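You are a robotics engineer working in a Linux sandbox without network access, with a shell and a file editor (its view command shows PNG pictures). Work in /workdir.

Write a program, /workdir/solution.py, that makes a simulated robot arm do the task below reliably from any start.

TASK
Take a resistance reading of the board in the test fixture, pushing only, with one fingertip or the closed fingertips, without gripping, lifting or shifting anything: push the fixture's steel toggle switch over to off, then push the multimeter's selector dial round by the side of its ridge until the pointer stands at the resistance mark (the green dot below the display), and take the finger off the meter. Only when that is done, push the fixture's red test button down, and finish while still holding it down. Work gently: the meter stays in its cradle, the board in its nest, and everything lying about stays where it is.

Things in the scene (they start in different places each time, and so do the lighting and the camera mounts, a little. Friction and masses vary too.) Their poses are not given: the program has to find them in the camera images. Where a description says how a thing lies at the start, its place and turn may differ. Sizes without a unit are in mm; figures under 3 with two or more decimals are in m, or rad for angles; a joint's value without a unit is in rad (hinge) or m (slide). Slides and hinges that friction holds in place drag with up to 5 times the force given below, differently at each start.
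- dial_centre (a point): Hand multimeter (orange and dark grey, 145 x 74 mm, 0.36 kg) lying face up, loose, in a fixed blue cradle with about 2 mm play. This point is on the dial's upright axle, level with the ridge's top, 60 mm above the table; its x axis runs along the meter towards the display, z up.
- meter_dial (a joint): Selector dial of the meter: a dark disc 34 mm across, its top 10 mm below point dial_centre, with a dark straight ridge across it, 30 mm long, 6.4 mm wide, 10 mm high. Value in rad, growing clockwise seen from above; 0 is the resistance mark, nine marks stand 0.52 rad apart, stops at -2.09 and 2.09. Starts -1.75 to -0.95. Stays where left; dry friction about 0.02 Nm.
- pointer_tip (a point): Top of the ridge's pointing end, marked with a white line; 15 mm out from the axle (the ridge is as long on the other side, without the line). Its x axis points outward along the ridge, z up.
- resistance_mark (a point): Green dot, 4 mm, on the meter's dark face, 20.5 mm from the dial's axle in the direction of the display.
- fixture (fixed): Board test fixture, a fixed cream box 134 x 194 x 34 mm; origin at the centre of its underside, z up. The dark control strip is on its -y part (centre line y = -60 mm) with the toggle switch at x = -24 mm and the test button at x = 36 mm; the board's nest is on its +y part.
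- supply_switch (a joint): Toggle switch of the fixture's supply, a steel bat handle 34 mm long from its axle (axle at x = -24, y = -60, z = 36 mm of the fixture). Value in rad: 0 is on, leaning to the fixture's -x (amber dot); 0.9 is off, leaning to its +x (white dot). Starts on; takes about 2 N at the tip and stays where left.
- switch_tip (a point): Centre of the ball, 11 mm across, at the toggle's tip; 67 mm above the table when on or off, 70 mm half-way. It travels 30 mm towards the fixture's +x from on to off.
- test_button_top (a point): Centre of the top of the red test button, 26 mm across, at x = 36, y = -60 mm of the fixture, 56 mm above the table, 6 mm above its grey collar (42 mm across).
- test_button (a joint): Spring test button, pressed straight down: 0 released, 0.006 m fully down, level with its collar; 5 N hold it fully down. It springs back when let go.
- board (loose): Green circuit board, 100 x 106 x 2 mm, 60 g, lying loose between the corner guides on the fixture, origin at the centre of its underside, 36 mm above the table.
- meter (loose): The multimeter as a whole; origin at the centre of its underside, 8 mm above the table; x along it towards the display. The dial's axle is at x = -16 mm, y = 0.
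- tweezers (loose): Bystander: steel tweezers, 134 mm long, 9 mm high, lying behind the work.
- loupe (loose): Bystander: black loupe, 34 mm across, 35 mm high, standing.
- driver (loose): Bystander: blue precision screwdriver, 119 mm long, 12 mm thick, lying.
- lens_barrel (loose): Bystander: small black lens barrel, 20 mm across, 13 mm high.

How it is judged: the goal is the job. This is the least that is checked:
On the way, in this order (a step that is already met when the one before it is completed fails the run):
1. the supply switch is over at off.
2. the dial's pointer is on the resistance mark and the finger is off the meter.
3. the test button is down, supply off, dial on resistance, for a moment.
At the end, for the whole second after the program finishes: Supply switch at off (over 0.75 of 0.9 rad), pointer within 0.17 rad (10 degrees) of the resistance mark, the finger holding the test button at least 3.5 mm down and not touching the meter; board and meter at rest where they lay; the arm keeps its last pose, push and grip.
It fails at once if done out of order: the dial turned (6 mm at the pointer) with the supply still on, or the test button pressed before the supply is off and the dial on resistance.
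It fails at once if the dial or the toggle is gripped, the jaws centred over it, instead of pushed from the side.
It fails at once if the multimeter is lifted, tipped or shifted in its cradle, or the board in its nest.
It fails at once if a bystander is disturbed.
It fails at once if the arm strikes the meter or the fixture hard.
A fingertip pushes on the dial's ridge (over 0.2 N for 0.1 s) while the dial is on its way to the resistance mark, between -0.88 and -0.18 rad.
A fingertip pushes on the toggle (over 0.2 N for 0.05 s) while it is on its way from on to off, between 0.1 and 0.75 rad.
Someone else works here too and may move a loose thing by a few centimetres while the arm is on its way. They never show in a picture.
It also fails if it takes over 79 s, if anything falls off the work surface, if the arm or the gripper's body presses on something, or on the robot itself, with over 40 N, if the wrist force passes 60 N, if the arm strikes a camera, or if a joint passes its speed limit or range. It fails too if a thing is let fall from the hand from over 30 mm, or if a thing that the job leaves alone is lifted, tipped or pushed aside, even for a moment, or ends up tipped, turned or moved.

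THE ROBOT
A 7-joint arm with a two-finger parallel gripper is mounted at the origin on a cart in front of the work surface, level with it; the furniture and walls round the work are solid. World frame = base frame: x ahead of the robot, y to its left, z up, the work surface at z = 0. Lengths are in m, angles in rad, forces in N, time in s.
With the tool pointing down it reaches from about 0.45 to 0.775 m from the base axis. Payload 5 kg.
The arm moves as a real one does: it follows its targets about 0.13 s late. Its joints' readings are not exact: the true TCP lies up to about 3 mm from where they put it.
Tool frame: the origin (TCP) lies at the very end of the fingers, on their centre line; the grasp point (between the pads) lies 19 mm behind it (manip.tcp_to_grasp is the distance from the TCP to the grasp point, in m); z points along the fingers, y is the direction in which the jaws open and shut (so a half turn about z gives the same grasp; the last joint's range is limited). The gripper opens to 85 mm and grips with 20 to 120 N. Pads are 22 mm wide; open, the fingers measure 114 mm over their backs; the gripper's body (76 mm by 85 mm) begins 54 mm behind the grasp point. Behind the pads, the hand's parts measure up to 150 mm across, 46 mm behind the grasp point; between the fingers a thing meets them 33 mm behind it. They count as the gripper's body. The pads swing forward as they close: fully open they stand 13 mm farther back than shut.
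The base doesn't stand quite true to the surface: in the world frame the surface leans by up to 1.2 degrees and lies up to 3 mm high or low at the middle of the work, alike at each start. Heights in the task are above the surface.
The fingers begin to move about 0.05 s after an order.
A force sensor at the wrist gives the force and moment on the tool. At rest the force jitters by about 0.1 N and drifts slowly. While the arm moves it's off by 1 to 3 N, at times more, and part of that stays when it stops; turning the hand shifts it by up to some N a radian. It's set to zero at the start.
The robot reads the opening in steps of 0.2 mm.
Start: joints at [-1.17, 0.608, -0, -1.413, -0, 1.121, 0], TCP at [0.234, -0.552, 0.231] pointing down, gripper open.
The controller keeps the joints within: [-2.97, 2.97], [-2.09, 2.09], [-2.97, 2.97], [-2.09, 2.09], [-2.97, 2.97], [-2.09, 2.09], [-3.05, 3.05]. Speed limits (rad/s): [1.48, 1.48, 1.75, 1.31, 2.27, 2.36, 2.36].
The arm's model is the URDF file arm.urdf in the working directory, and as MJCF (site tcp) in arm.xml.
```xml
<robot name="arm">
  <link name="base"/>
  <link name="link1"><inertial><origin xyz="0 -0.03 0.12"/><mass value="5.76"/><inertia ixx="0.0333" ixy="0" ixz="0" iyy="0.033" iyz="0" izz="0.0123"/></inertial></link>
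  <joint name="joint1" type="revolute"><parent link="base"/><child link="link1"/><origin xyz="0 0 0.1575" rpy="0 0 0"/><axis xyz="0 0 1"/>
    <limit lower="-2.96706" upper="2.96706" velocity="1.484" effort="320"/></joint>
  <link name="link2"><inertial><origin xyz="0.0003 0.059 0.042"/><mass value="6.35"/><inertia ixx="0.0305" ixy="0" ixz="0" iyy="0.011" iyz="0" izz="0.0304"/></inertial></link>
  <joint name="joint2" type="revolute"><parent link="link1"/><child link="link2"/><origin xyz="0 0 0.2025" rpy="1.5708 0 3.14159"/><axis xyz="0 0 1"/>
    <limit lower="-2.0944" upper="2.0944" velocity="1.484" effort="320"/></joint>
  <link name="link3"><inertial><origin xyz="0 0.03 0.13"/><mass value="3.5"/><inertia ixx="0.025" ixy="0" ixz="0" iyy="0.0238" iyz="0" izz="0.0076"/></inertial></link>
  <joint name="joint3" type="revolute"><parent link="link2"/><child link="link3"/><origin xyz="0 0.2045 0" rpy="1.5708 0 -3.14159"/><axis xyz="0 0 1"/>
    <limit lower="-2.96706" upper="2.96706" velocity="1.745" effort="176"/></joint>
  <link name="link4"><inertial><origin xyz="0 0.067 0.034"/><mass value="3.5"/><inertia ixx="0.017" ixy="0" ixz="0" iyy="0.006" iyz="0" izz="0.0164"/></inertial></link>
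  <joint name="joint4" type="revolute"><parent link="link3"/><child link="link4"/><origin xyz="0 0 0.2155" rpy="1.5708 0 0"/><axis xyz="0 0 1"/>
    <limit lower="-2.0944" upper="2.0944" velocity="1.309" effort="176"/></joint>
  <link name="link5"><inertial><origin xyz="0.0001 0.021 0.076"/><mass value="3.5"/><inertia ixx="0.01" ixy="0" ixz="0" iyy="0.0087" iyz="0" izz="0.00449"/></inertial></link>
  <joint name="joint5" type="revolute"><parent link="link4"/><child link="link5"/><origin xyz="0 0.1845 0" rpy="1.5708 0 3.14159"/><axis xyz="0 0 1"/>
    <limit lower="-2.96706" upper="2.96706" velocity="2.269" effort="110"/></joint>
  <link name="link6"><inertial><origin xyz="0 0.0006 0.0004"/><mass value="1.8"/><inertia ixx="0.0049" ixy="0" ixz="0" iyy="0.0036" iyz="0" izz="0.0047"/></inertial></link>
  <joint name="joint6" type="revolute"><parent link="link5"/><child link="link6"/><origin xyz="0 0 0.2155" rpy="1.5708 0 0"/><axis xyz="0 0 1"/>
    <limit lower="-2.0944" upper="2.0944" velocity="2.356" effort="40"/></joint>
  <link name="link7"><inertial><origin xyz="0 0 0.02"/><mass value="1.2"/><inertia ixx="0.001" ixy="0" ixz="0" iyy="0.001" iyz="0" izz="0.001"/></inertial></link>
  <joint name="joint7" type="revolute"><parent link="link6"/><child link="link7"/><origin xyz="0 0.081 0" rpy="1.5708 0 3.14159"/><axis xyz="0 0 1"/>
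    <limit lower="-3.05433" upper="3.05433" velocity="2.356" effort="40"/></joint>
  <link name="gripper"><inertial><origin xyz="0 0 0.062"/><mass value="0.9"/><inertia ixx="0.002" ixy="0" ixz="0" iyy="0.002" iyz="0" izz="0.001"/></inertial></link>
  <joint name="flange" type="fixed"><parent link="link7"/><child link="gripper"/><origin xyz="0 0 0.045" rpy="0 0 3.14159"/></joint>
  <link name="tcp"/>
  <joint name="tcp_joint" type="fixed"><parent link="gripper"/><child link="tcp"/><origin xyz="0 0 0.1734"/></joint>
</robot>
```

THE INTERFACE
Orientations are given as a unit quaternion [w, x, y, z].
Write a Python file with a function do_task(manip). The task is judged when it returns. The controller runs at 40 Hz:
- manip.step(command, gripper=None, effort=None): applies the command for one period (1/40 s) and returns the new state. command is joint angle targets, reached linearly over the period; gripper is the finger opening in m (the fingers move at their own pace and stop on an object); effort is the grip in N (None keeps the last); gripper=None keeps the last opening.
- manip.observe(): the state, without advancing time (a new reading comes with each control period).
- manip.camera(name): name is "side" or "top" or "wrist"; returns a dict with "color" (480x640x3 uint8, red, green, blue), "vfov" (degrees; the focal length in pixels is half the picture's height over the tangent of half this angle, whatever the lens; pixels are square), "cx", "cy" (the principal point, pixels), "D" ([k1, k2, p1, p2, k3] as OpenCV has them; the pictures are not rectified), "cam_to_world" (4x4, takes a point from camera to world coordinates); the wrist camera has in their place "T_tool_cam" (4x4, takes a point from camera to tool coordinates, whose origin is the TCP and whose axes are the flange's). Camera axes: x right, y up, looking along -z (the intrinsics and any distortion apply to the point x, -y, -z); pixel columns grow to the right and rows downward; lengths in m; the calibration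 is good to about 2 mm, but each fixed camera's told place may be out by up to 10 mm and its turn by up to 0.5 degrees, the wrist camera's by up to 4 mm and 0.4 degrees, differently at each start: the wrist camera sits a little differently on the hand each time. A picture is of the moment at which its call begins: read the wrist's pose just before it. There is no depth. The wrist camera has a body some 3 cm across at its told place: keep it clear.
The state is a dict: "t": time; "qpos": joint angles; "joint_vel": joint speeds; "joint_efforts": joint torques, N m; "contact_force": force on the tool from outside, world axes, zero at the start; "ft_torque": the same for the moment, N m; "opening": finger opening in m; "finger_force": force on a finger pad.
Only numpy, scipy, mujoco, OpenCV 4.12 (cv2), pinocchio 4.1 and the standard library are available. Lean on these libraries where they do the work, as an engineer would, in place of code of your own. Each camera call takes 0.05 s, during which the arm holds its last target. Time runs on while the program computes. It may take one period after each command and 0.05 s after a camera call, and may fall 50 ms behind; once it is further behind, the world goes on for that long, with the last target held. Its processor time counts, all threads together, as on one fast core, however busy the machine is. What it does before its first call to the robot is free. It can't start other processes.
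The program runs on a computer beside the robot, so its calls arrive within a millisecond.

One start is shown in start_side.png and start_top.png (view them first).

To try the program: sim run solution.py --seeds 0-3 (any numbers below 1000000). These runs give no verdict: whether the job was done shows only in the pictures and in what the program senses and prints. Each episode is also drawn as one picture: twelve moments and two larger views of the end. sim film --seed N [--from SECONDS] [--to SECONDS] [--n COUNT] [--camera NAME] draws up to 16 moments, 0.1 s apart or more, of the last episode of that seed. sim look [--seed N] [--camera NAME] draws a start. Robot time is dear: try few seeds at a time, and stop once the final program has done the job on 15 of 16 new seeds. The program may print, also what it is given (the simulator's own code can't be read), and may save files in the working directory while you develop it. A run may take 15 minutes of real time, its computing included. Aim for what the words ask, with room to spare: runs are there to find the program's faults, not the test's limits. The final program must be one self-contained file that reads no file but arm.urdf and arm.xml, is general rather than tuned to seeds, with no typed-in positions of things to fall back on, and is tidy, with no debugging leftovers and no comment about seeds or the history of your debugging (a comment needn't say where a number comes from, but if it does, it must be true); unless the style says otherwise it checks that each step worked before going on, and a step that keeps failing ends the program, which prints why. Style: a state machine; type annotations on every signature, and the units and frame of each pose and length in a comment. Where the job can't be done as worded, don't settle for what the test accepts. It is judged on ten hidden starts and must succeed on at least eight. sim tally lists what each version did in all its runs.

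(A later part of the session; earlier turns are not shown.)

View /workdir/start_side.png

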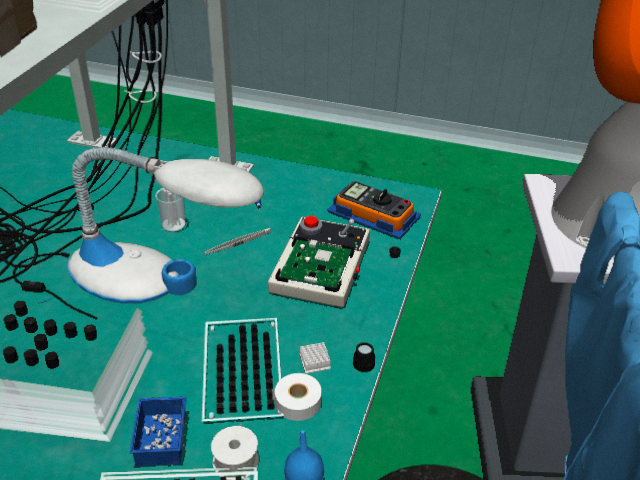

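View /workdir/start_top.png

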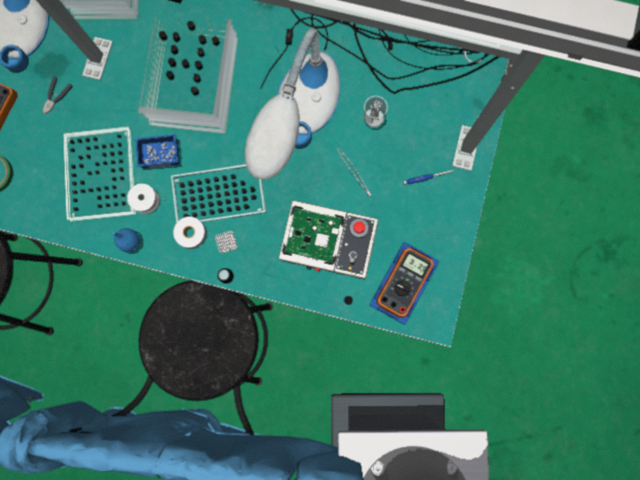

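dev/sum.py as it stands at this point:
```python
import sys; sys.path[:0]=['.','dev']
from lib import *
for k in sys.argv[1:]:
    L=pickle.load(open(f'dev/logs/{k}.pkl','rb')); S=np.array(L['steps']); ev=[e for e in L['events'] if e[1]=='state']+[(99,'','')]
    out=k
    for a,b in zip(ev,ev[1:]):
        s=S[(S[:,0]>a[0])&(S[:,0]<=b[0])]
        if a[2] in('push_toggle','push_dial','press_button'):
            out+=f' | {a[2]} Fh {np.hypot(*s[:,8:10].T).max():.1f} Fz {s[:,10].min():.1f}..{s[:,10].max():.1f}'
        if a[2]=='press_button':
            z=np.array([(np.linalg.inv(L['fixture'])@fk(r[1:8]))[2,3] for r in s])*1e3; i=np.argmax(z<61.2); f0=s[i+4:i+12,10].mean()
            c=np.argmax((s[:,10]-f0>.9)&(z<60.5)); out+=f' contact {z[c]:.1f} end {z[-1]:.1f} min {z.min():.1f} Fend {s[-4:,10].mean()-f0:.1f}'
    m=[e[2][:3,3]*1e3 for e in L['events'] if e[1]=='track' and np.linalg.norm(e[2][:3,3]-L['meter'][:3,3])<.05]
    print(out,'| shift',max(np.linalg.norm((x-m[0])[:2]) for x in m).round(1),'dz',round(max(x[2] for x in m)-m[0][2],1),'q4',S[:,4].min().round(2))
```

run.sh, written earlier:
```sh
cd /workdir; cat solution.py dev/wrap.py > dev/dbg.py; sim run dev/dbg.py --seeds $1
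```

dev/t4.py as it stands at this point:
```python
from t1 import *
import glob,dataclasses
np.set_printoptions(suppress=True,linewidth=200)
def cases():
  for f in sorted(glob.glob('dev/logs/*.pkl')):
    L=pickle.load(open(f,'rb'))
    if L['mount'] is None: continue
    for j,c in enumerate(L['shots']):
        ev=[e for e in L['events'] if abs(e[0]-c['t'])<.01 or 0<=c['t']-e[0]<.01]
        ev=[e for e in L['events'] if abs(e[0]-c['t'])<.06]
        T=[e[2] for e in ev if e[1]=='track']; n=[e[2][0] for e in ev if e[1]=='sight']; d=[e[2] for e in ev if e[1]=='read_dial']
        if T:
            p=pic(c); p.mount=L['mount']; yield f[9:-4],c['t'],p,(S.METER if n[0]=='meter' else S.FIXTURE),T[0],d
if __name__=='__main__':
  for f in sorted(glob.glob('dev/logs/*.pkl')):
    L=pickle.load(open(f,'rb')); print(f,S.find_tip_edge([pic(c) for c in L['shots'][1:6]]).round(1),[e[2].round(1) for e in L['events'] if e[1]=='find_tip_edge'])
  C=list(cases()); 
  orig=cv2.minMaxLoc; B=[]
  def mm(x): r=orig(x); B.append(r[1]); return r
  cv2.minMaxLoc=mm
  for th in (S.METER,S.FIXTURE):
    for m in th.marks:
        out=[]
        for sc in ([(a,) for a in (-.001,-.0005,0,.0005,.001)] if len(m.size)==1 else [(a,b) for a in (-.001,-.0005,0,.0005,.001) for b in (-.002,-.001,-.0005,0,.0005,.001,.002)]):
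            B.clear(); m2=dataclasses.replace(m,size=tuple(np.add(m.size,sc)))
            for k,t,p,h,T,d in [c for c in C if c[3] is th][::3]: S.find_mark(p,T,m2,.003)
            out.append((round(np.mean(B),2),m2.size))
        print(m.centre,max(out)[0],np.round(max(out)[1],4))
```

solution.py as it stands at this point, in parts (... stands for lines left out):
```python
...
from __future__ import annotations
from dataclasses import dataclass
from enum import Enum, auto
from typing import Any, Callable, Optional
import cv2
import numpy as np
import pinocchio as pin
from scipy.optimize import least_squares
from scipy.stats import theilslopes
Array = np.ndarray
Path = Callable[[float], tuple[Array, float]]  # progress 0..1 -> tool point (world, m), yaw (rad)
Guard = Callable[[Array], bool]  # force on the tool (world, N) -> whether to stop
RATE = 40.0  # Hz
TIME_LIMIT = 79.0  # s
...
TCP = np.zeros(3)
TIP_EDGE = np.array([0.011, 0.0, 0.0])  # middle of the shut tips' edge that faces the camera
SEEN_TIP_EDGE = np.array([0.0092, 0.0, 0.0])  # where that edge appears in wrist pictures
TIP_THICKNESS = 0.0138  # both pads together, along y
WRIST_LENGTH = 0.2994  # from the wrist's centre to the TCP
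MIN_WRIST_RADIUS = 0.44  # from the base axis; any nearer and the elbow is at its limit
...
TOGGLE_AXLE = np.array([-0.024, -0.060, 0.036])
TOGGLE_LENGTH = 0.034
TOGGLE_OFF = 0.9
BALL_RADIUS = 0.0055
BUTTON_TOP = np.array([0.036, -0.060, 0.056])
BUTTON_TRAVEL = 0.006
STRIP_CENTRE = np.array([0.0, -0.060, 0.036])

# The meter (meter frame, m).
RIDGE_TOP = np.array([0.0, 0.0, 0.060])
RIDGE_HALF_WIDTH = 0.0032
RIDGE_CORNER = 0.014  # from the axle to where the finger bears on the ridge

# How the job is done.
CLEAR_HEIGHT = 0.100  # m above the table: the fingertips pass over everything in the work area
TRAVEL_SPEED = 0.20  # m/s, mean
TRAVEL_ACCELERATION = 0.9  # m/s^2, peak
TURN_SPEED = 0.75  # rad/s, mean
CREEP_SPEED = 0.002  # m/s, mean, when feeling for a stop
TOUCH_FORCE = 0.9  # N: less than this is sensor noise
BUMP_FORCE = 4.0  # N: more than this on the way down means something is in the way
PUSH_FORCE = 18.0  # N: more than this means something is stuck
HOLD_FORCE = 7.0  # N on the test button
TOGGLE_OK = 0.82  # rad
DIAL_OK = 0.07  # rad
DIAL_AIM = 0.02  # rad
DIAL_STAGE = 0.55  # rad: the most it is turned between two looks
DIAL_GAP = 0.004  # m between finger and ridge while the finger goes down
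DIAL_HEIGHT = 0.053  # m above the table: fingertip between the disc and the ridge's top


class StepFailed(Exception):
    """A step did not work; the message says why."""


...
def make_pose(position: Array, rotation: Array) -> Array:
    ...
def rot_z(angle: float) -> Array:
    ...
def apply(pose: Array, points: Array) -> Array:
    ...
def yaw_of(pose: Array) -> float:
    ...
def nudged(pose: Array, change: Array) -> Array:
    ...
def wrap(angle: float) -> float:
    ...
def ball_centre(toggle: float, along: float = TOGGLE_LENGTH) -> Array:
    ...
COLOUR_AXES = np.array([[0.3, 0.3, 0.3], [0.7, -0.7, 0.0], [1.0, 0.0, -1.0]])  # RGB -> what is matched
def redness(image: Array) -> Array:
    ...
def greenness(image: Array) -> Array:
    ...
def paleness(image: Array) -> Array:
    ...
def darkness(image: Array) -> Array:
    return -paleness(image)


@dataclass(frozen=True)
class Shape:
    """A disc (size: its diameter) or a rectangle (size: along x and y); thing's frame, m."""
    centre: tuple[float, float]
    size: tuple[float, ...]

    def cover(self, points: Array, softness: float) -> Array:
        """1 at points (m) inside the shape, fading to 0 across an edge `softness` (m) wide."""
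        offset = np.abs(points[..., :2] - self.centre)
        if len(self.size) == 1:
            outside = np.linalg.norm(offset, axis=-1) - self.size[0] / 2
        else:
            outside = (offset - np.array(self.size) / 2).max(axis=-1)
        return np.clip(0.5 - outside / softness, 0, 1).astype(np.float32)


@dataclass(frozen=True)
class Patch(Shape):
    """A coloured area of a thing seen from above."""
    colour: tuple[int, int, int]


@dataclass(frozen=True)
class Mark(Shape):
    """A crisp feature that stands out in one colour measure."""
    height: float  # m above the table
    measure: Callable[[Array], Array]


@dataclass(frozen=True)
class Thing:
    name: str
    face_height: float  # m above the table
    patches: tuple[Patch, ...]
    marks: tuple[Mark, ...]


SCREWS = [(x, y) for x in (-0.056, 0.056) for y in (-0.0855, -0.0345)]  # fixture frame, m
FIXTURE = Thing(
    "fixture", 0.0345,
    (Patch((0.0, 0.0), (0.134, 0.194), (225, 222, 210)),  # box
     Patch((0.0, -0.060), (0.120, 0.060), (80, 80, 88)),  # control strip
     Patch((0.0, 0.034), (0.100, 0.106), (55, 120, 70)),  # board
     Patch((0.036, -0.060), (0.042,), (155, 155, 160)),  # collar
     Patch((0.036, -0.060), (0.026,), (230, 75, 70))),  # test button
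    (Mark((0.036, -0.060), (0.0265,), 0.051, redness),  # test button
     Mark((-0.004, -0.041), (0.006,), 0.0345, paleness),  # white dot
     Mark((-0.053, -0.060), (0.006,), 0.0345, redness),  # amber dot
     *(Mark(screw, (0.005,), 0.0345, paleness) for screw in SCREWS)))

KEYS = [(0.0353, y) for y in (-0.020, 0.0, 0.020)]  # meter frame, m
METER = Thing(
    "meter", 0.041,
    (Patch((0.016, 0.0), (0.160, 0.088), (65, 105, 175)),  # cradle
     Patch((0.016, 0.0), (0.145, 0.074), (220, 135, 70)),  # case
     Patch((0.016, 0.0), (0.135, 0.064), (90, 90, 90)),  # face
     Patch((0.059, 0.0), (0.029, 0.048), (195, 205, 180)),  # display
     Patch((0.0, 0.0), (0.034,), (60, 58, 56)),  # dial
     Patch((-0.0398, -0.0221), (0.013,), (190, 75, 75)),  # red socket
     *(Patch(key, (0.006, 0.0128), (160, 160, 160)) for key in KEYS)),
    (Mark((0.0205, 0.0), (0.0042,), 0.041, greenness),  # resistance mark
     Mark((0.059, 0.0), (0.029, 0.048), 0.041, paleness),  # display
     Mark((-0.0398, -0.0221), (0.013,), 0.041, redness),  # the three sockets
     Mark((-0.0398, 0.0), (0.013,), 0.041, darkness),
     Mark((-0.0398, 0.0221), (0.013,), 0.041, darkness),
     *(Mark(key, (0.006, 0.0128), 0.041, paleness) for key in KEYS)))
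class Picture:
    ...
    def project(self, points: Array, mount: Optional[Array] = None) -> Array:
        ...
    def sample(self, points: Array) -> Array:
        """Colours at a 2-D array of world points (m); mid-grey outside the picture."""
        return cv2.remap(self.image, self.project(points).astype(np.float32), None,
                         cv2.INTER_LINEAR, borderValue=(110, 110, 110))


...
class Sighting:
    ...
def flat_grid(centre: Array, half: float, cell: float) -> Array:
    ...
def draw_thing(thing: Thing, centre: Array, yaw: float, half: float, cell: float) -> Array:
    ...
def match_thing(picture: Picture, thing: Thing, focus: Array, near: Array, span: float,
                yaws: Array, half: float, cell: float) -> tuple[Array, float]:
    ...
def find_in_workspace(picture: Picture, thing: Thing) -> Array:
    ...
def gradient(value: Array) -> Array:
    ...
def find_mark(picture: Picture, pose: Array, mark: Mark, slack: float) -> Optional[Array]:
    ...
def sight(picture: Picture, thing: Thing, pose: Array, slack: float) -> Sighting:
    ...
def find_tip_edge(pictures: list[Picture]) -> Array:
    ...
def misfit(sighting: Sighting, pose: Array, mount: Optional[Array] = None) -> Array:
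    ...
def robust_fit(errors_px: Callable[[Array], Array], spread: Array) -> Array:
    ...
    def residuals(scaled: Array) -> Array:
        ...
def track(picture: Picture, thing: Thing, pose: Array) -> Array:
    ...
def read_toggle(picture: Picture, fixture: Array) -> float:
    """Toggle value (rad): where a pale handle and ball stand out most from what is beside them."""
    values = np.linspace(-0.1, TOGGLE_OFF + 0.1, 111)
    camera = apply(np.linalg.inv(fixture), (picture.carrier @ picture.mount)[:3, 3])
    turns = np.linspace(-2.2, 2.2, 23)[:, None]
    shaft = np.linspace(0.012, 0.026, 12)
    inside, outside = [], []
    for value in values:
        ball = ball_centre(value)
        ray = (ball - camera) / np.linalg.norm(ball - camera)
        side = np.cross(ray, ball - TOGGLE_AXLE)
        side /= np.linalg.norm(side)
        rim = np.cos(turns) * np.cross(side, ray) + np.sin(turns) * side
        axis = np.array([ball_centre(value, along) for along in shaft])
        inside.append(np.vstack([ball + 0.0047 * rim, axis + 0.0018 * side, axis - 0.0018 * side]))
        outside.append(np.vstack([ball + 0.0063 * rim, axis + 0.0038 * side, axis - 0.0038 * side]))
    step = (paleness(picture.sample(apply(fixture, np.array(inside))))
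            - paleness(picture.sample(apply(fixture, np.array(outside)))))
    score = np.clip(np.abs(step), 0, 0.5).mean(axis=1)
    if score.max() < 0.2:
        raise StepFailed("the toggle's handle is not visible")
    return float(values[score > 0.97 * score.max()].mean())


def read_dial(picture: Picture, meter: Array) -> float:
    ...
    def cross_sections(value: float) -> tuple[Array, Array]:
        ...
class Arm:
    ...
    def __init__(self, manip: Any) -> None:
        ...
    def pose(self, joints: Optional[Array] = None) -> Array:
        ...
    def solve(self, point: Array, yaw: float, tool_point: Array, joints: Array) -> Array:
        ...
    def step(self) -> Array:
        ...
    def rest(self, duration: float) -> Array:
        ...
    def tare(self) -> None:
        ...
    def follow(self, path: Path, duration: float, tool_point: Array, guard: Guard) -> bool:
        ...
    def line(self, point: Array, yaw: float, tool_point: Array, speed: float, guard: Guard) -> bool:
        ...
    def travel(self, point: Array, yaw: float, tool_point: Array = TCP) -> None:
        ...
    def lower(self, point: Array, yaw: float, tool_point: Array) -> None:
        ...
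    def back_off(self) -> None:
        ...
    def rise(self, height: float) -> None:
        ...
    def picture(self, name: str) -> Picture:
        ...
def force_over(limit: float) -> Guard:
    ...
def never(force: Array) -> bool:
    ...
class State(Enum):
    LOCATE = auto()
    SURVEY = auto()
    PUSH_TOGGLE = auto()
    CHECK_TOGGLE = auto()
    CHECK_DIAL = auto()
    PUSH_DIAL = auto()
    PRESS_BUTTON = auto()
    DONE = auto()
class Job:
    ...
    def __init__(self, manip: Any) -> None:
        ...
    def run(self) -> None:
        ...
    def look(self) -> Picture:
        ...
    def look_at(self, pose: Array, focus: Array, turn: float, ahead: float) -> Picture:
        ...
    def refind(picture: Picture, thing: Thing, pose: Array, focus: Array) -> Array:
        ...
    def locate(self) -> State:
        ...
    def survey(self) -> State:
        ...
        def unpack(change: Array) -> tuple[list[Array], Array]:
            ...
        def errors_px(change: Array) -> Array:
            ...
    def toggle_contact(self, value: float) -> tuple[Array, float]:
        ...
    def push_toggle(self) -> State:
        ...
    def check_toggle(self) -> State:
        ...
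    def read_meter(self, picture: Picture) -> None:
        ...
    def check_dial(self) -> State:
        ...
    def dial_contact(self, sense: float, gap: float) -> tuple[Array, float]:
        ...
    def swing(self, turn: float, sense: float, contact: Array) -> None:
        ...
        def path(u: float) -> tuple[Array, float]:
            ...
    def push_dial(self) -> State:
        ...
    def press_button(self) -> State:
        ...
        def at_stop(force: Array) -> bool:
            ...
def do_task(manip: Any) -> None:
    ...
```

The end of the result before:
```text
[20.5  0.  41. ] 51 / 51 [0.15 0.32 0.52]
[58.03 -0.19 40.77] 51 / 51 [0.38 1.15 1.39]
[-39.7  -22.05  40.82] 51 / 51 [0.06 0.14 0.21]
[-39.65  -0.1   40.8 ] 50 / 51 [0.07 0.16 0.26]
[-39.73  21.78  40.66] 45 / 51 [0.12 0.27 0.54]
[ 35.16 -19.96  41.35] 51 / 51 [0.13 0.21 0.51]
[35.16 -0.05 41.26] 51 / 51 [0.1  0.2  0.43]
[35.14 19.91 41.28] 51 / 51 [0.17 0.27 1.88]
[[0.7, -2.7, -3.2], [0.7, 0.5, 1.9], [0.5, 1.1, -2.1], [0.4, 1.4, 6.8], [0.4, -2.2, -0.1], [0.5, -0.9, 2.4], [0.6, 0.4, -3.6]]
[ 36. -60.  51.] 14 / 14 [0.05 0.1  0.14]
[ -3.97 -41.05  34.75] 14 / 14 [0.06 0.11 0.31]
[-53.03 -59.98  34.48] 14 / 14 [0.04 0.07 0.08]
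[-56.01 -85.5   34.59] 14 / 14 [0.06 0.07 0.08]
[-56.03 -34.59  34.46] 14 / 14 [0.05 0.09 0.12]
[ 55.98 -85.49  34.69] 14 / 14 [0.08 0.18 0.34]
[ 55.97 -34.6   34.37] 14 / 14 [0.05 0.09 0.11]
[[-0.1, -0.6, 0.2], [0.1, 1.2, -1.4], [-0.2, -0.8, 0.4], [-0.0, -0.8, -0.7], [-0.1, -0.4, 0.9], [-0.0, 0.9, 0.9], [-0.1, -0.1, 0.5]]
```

```bash
cd /workdir; python - <<'E'
s=open('solution.py').read()
def rep(a,b):
    global s
    assert a in s,a
    s=s.replace(a,b)
rep("     Mark((0.059, 0.0), (0.029, 0.048), 0.041, paleness),  # display\n","")
rep("Patch((0.059, 0.0)","Patch((0.058, 0.0)")
rep("-0.0398","-0.0397"); rep("0.0221","0.022"); rep("0.0353","0.0352")
rep("(0.013,), 0.041","(0.013,), 0.042"); rep("(0.0042,), 0.041","(0.0042,), 0.0422"); rep("0.0128), 0.041","0.0128), 0.0425"); rep('"meter", 0.041','"meter", 0.042')
rep("RIDGE_TOP = np.array([0.0, 0.0, 0.060])","RIDGE_TOP = np.array([0.0, 0.0, 0.061])  # on the axle, level with the white line")
rep("DIAL_HEIGHT = 0.053 ","DIAL_HEIGHT = 0.0538 ")
open('solution.py','w').write(s)
E
cat > dev/t6.py <<'E'
from t4 import *
for k,t,p,h,T,d in cases():
    t0=time.time()
    try:
        if h is S.METER:
            T=T.copy(); T[2,3]-=.0007; T2=S.track(p,h,S.nudged(T,np.array([.002,-.002,0,0,0,.02]))); v=S.read_dial(p,T2); print(k,round(t,1),np.round(d,3),round(v,3),((T2-T)[:3,3]*1e3).round(1),round(time.time()-t0,2))
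        else: print(k,round(t,1),'toggle',round(S.read_toggle(p,S.track(p,h,T)),2))
    except S.StepFailed as e: print(k,t,'FAIL',e)
E
python dev/t6.py
```

```text
34007 21.0 toggle 0.91
34007 22.4 [-1.249] -1.257 [-0.  -0.2 -0. ] 0.06
34007 24.4 [-1.26] -1.258 [ 0.1 -0.1 -0.1] 0.06
34007 29.6 [-0.965] -0.968 [ 0.1 -0.2 -0.1] 0.05
34007 31.9 [-0.449] -0.45 [ 0.  -0.3 -0.1] 0.05
34007 33.6 [-0.098] -0.1 [-0.  -0.3 -0.1] 0.06
34007 34.8 [0.] -0.001 [-0.1 -0.2 -0.1] 0.06
34007 36.9 [0.] 0.003 [-0.  -0.2 -0. ] 0.06
34007 38.2417 FAIL the toggle's handle is not visible
36682 20.7 toggle 0.9
36682 22.2 [-1.185] -1.196 [-0.  -0.1  0.1] 0.06
36682 24.0 [-1.196] -1.19 [0.2 0.1 0.1] 0.05
36682 29.2 [-0.891] -0.889 [ 0.1 -0.1  0. ] 0.06
36682 31.5 [-0.335] -0.334 [ 0.1 -0.2  0. ] 0.05
36682 32.9 [-0.094] -0.092 [ 0.  -0.2 -0. ] 0.05
36682 34.1 [-0.001] 0.005 [-0.  -0.1  0. ] 0.05
36682 36.3 [0.004] 0.007 [ 0.  -0.1 -0.1] 0.05
36682 37.7 toggle 0.89
50193 20.6 toggle 0.9
50193 21.9 [-1.224] -1.231 [-0.1 -0.2 -0.1] 0.06
50193 23.9 [-1.232] -1.232 [ 0.2 -0.1 -0.1] 0.05
50193 29.0 [-0.971] -0.965 [-0.  -0.1 -0.3] 0.06
50193 33.5 [-0.423] -0.422 [-0.  -0.1 -0.1] 0.06
50193 34.3 [-0.425] -0.422 [-0.1 -0.1 -0.2] 0.14
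50193 38.9 [-0.177] -0.175 [-0.1 -0.2 -0.1] 0.11
50193 40.2 [-0.002] -0.001 [-0.1 -0.2 -0. ] 0.1
50193 42.4 [-0.007] 0.001 [-0.1 -0.2 -0. ] 0.11
50193 43.8 toggle 0.91
54413 20.7 toggle 0.91
54413 22.1 [-1.305] -1.311 [-0.  -0.2  0. ] 0.09
54413 24.2 [-1.311] -1.311 [0.1 0.  0. ] 0.08
54413 29.3 [-1.021] -1.02 [ 0.1 -0.1 -0. ] 0.08
54413 31.6 [-0.498] -0.499 [ 0.1 -0.2  0. ] 0.08
54413 33.5 [-0.098] -0.097 [-0.1 -0.2 -0.1] 0.08
54413 34.6 [0.001] 0.004 [-0.1 -0.3  0. ] 0.08
54413 36.8 [0.02] 0.005 [ 0.  -0.2  0. ] 0.08
54413 38.1 toggle 0.89
55453 20.4 toggle 0.9
55453 21.8 [] -0.941 [ 0.1 -0.2 -0.3] 0.08
55453 22.6 [] -0.953 [ 0.1 -0.2 -0.2] 0.08
55453 23.5 [-0.943] -0.954 [ 0.1 -0.1 -0.2] 0.08
55453 25.1 [-0.947] -0.953 [ 0.2 -0.1 -0.1] 0.08
55453 30.2 [-0.681] -0.683 [ 0.  -0.2 -0.3] 0.12
55453 32.5 [-0.123] -0.124 [ 0.1 -0.2 -0.1] 0.07
55453 33.7 [-0.002] -0.002 [ 0.  -0.2 -0.2] 0.07
55453 35.9 [0.006] 0.003 [ 0.1 -0.2 -0.2] 0.07
55453 37.4333 FAIL the toggle's handle is not visible
63769 20.7 toggle 0.9
63769 22.2 [-1.732] -1.733 [-0.  -0.2 -0.1] 0.1
63769 24.8 [-1.728] -1.729 [0.2 0.1 0.1] 0.08
63769 30.0 [-1.388] -1.384 [ 0.2 -0.1 -0.1] 0.08
63769 32.3 [-0.847] -0.845 [ 0.1 -0.2 -0. ] 0.08
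63769 34.6 [-0.365] -0.364 [ 0.  -0.3 -0.1] 0.08
63769 36.1 [-0.086] -0.089 [-0.  -0.3 -0.1] 0.08
63769 37.2 [-0.001] -0.001 [-0.  -0.3 -0.1] 0.08
63769 39.4 [-0.007] -0.007 [-0.  -0.2 -0.1] 0.08
63769 41.0 toggle 0.9
77534 20.5 toggle 0.9
77534 21.7 [-0.967] -0.965 [ 0.  -0.2 -0.2] 0.08
77534 23.3 [-0.953] -0.962 [ 0.2 -0.1 -0.2] 0.08
77534 28.5 [-0.694] -0.693 [ 0.1 -0.2 -0.1] 0.08
77534 30.8 [-0.141] -0.142 [ 0.  -0.3 -0.1] 0.08
77534 32.0 [-0.007] -0.004 [-0.  -0.2 -0.1] 0.08
77534 34.2 [-0.008] 0.002 [ 0.  -0.2 -0.1] 0.08
77534 35.4 toggle 0.9
```

```bash
cd /workdir; cat > dev/t7.py <<'E'
from t4 import *
import inspect
src=inspect.getsource(S.read_toggle)
def variant(expr):
    s=src[:src.index("    score =")]+f"    score={expr}\n    b=values[score.argmax()]; return round(b,2),round(score.max(),2),round(score[abs(values-b)>.2].max(),2)\n"
    d=dict(vars(S)); exec(s,d); return d['read_toggle']
V=[variant("np.clip(np.abs(step),0,.5).mean(axis=1)"),variant("np.clip(np.abs(step),0,.2).mean(axis=1)/.2"),variant("np.clip(step,-.05,.25).mean(axis=1)/.25")]
for f in sorted(glob.glob('dev/logs/*.pkl')):
    L=pickle.load(open(f,'rb'))
    if L['mount'] is None: continue
    p=pic(L['shots'][4]); p.mount=L['mount']; print('on ',[v(p,L['fixture']) for v in V].__str__().replace('np.float64','').replace('np.float32',''))
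for k,t,p,h,T,d in cases():
    if h is S.FIXTURE: print(round(t),[v(p,T) for v in V].__str__().replace('np.float64','').replace('np.float32',''))
E
python dev/t7.py
```

```text
on  [((0.0), (0.5), (0.2)), ((-0.04), (1.0), (0.67)), ((-0.03), (1.0), (0.6))]
on  [((-0.01), (0.49), (0.22)), ((-0.04), (1.0), (0.68)), ((-0.04), (1.0), (0.29))]
on  [((-0.01), (0.5), (0.13)), ((-0.03), (1.0), (0.46)), ((-0.03), (1.0), (0.32))]
on  [((0.01), (0.48), (0.14)), ((-0.03), (1.0), (0.45)), ((-0.03), (1.0), (0.32))]
on  [((-0.02), (0.5), (0.22)), ((-0.04), (1.0), (0.63)), ((-0.03), (1.0), (0.56))]
on  [((-0.02), (0.5), (0.17)), ((-0.04), (1.0), (0.58)), ((-0.03), (1.0), (0.44))]
on  [((0.02), (0.49), (0.18)), ((-0.01), (1.0), (0.57)), ((0.0), (1.0), (0.28))]
21 [((0.9), (0.42), (0.13)), ((0.89), (0.95), (0.45)), ((0.93), (0.8), (0.15))]
38 [((0.91), (0.18), (0.12)), ((0.9), (0.68), (0.38)), ((0.9), (0.3), (0.2))]
21 [((0.91), (0.42), (0.16)), ((0.94), (0.95), (0.58)), ((0.89), (0.91), (0.2))]
38 [((0.88), (0.37), (0.2)), ((0.87), (0.92), (0.53)), ((0.87), (0.88), (0.14))]
21 [((0.9), (0.41), (0.14)), ((0.91), (0.89), (0.47)), ((0.89), (0.81), (0.14))]
44 [((0.89), (0.3), (0.15)), ((0.93), (0.73), (0.46)), ((0.88), (0.66), (0.14))]
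21 [((0.91), (0.4), (0.13)), ((0.93), (0.95), (0.46)), ((0.88), (0.83), (0.19))]
38 [((0.89), (0.31), (0.14)), ((0.92), (0.75), (0.46)), ((0.88), (0.68), (0.13))]
20 [((0.9), (0.2), (0.17)), ((0.9), (0.68), (0.52)), ((0.9), (0.56), (0.14))]
37 [((0.9), (0.17), (0.12)), ((0.9), (0.67), (0.44)), ((0.9), (0.42), (0.18))]
21 [((0.89), (0.42), (0.16)), ((0.9), (0.9), (0.52)), ((0.9), (0.83), (0.14))]
41 [((0.88), (0.32), (0.17)), ((0.9), (0.78), (0.48)), ((0.87), (0.69), (0.15))]
20 [((0.91), (0.44), (0.17)), ((0.92), (0.97), (0.56)), ((0.88), (0.79), (0.25))]
35 [((0.9), (0.33), (0.17)), ((0.88), (0.85), (0.49)), ((0.88), (0.63), (0.11))]
```

```bash
cd /workdir; python - <<'E'
s=open('solution.py').read()
def rep(a,b):
    global s
    assert a in s,a
    s=s.replace(a,b)
rep("np.clip(np.abs(step), 0, 0.5).mean(axis=1)\n    if score.max() < 0.2:","np.clip(step / 0.25, -0.2, 1.0).mean(axis=1)\n    if score.max() < 0.28:")
rep("0.97 * score.max()","0.93 * score.max()")
open('solution.py','w').write(s)
E
python dev/t6.py | grep -i toggle | tr '\n' ';'; echo
cat > dev/batch.sh <<'E'
cd /workdir; : > dev/o.txt; for s in "$@"; do bash dev/run.sh $s >> dev/o.txt; done
grep -v -E "match_thing|track|read_dial|find_tip|printed|drawn| run" dev/o.txt; grep match_thing dev/o.txt | awk '{print $4}' | sort | head -3; python dev/sum.py $(grep ' log ' dev/o.txt | awk '{print $2}')
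E
bash dev/batch.sh 100 103 106-109
```

```text
34007 21.0 toggle 0.9;34007 38.2 toggle 0.91;36682 20.7 toggle 0.91;36682 37.7 toggle 0.89;50193 20.6 toggle 0.9;50193 43.8 toggle 0.9;54413 20.7 toggle 0.9;54413 38.1 toggle 0.9;55453 20.4 toggle 0.9;55453 37.4 toggle 0.9;63769 20.7 toggle 0.91;63769 41.0 toggle 0.89;77534 20.5 toggle 0.9;77534 35.4 toggle 0.89;
seed 100: ran (44.58 s, 0.62 s of it while the program computed)
  peaks (forces smoothed over 0.04 s; joint_speed as a share of its limit): {'wrist_N': 10.74, 'joint_speed': 0.51}
      [9.2] robust_fit err 0.08/1.86 mount [ 4.  -1.4  1.1 -1.7 -1.5 -0. ]
      fix [525.8 162.2   5.6] yaw -9.3 tilt [1.  0.3] meter [467.2 -53.6   5.6] yaw -4.9 tilt [1.  0.3]
    Toggle at 0.91 rad.
    Dial at -1.20 rad.
    Dial at 0.01 rad.
    Button held 6.2 mm down with 4.9 N.
    Done after 43.3 s.
    log 20962
seed 103: ran (44.68 s, 0.58 s of it while the program computed)
  peaks (forces smoothed over 0.04 s; joint_speed as a share of its limit): {'wrist_N': 8.75, 'joint_speed': 0.7}
      [9.4] robust_fit err 0.07/0.59 mount [ 2.8 -3.5  0.9 -1.9  1.2  0.9]
      fix [594.2 162.    3.9] yaw 4.6 tilt [1.  0.3] meter [435.1 -28.3   5.1] yaw -9.6 tilt [1.  0.3]
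    Toggle at 0.90 rad.
    Dial at -1.19 rad.
    Dial at -0.01 rad.
    Button held 6.1 mm down with 4.7 N.
    Done after 43.4 s.
    log 63116
seed 106: ran (46.03 s, 0.65 s of it while the program computed)
  peaks (forces smoothed over 0.04 s; joint_speed as a share of its limit): {'wrist_N': 9.49, 'joint_speed': 0.51}
      [9.4] robust_fit err 0.07/0.83 mount [ 0.9 -2.7  1.8 -6.4  0.1  1.7]
      fix [576.2 161.4   4.7] yaw 12.5 tilt [0.9 0.4] meter [504.1 -41.9   4.6] yaw 7.6 tilt [0.9 0.4]
    Toggle at 0.90 rad.
    Dial at -1.49 rad.
    Dial at 0.00 rad.
    Button held 6.1 mm down with 4.6 N.
    Done after 44.7 s.
    log 54707
seed 107: ran (47.37 s, 0.74 s of it while the program computed)
  peaks (forces smoothed over 0.04 s; joint_speed as a share of its limit): {'wrist_N': 9.58, 'joint_speed': 0.51}
      [9.6] robust_fit err 0.07/0.30 mount [ 1.1 -3.2  0.1 -7.6 -0.9  2.5]
      fix [506.5 199.1   4.9] yaw -14.3 tilt [0.9 0.3] meter [529.7 -37.2   3.4] yaw -0.2 tilt [0.9 0.3]
    Toggle at 0.90 rad.
    Dial at -1.62 rad.
      [24.8] sight meter 5
    Dial at -0.01 rad.
    Button held 6.1 mm down with 4.4 N.
    Done after 46.1 s.
    log 35297
seed 108: ran (45.88 s, 0.68 s of it while the program computed)
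  peaks (forces smoothed over 0.04 s; joint_speed as a share of its limit): {'wrist_N': 9.43, 'joint_speed': 0.55}
      [9.6] robust_fit err 0.06/0.29 mount [ 4.  -1.5 -1.1 -3.4  0.   0.7]
      fix [570.3 203.7   4.5] yaw -3.1 tilt [0.9 0.2] meter [566.4 -56.5   3.4] yaw -18.5 tilt [0.9 0.2]
    Toggle at 0.91 rad.
    Dial at -1.40 rad.
    Dial at -0.00 rad.
    Button held 6.1 mm down with 5.1 N.
    Done after 44.6 s.
    log 97699
seed 109: ran (45.69 s, 0.62 s of it while the program computed)
  peaks (forces smoothed over 0.04 s; joint_speed as a share of its limit): {'wrist_N': 8.49, 'joint_speed': 0.63}
      [9.5] robust_fit err 0.07/0.92 mount [ 0.6 -5.2  1.3 -0.3 -2.9  1. ]
      fix [575.8 234.8   4.4] yaw -2.3 tilt [1.1 0.4] meter [440.5 -20.7   5.4] yaw 5.5 tilt [1.  0.4]
    Toggle at 0.91 rad.
    Dial at -1.32 rad.
    Dial at -0.00 rad.
    Button held 6.2 mm down with 5.0 N.
    Done after 44.4 s.
    log 19067
0.43
0.44
0.44
20962 | push_toggle Fh 6.9 Fz -3.7..6.2 | push_dial Fh 8.4 Fz -0.7..3.0 | press_button Fh 3.3 Fz -1.2..11.6 contact 56.0 end 50.1 min 49.9 Fend 4.9 | shift 3.0 dz 0.0 q4 -1.98
63116 | push_toggle Fh 7.2 Fz -2.9..5.0 | push_dial Fh 7.8 Fz -2.0..2.0 | press_button Fh 3.6 Fz -1.3..9.0 contact 56.6 end 50.8 min 50.6 Fend 4.7 | shift 3.0 dz 0.1 q4 -2.01
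54707 | push_toggle Fh 9.3 Fz -3.6..6.0 | push_dial Fh 8.9 Fz -0.6..3.5 | press_button Fh 2.4 Fz -0.5..10.0 contact 56.0 end 50.2 min 50.0 Fend 4.6 | shift 3.0 dz 0.3 q4 -1.92
35297 | push_toggle Fh 7.5 Fz -4.5..6.2 | push_dial Fh 6.6 Fz -1.3..2.7 | press_button Fh 2.3 Fz -0.9..10.2 contact 56.8 end 51.0 min 50.8 Fend 4.5 | shift 3.0 dz 0.1 q4 -1.94
97699 | push_toggle Fh 8.1 Fz -4.5..5.7 | push_dial Fh 7.1 Fz -1.3..2.2 | press_button Fh 2.7 Fz -1.0..9.5 contact 56.3 end 50.5 min 50.3 Fend 5.1 | shift 3.0 dz 0.1 q4 -1.77
19067 | push_toggle Fh 6.8 Fz -2.9..5.6 | push_dial Fh 7.4 Fz -0.8..3.3 | press_button Fh 2.8 Fz -0.9..9.3 contact 56.3 end 50.4 min 50.2 Fend 5.0 | shift 3.0 dz 0.1 q4 -2.01
```

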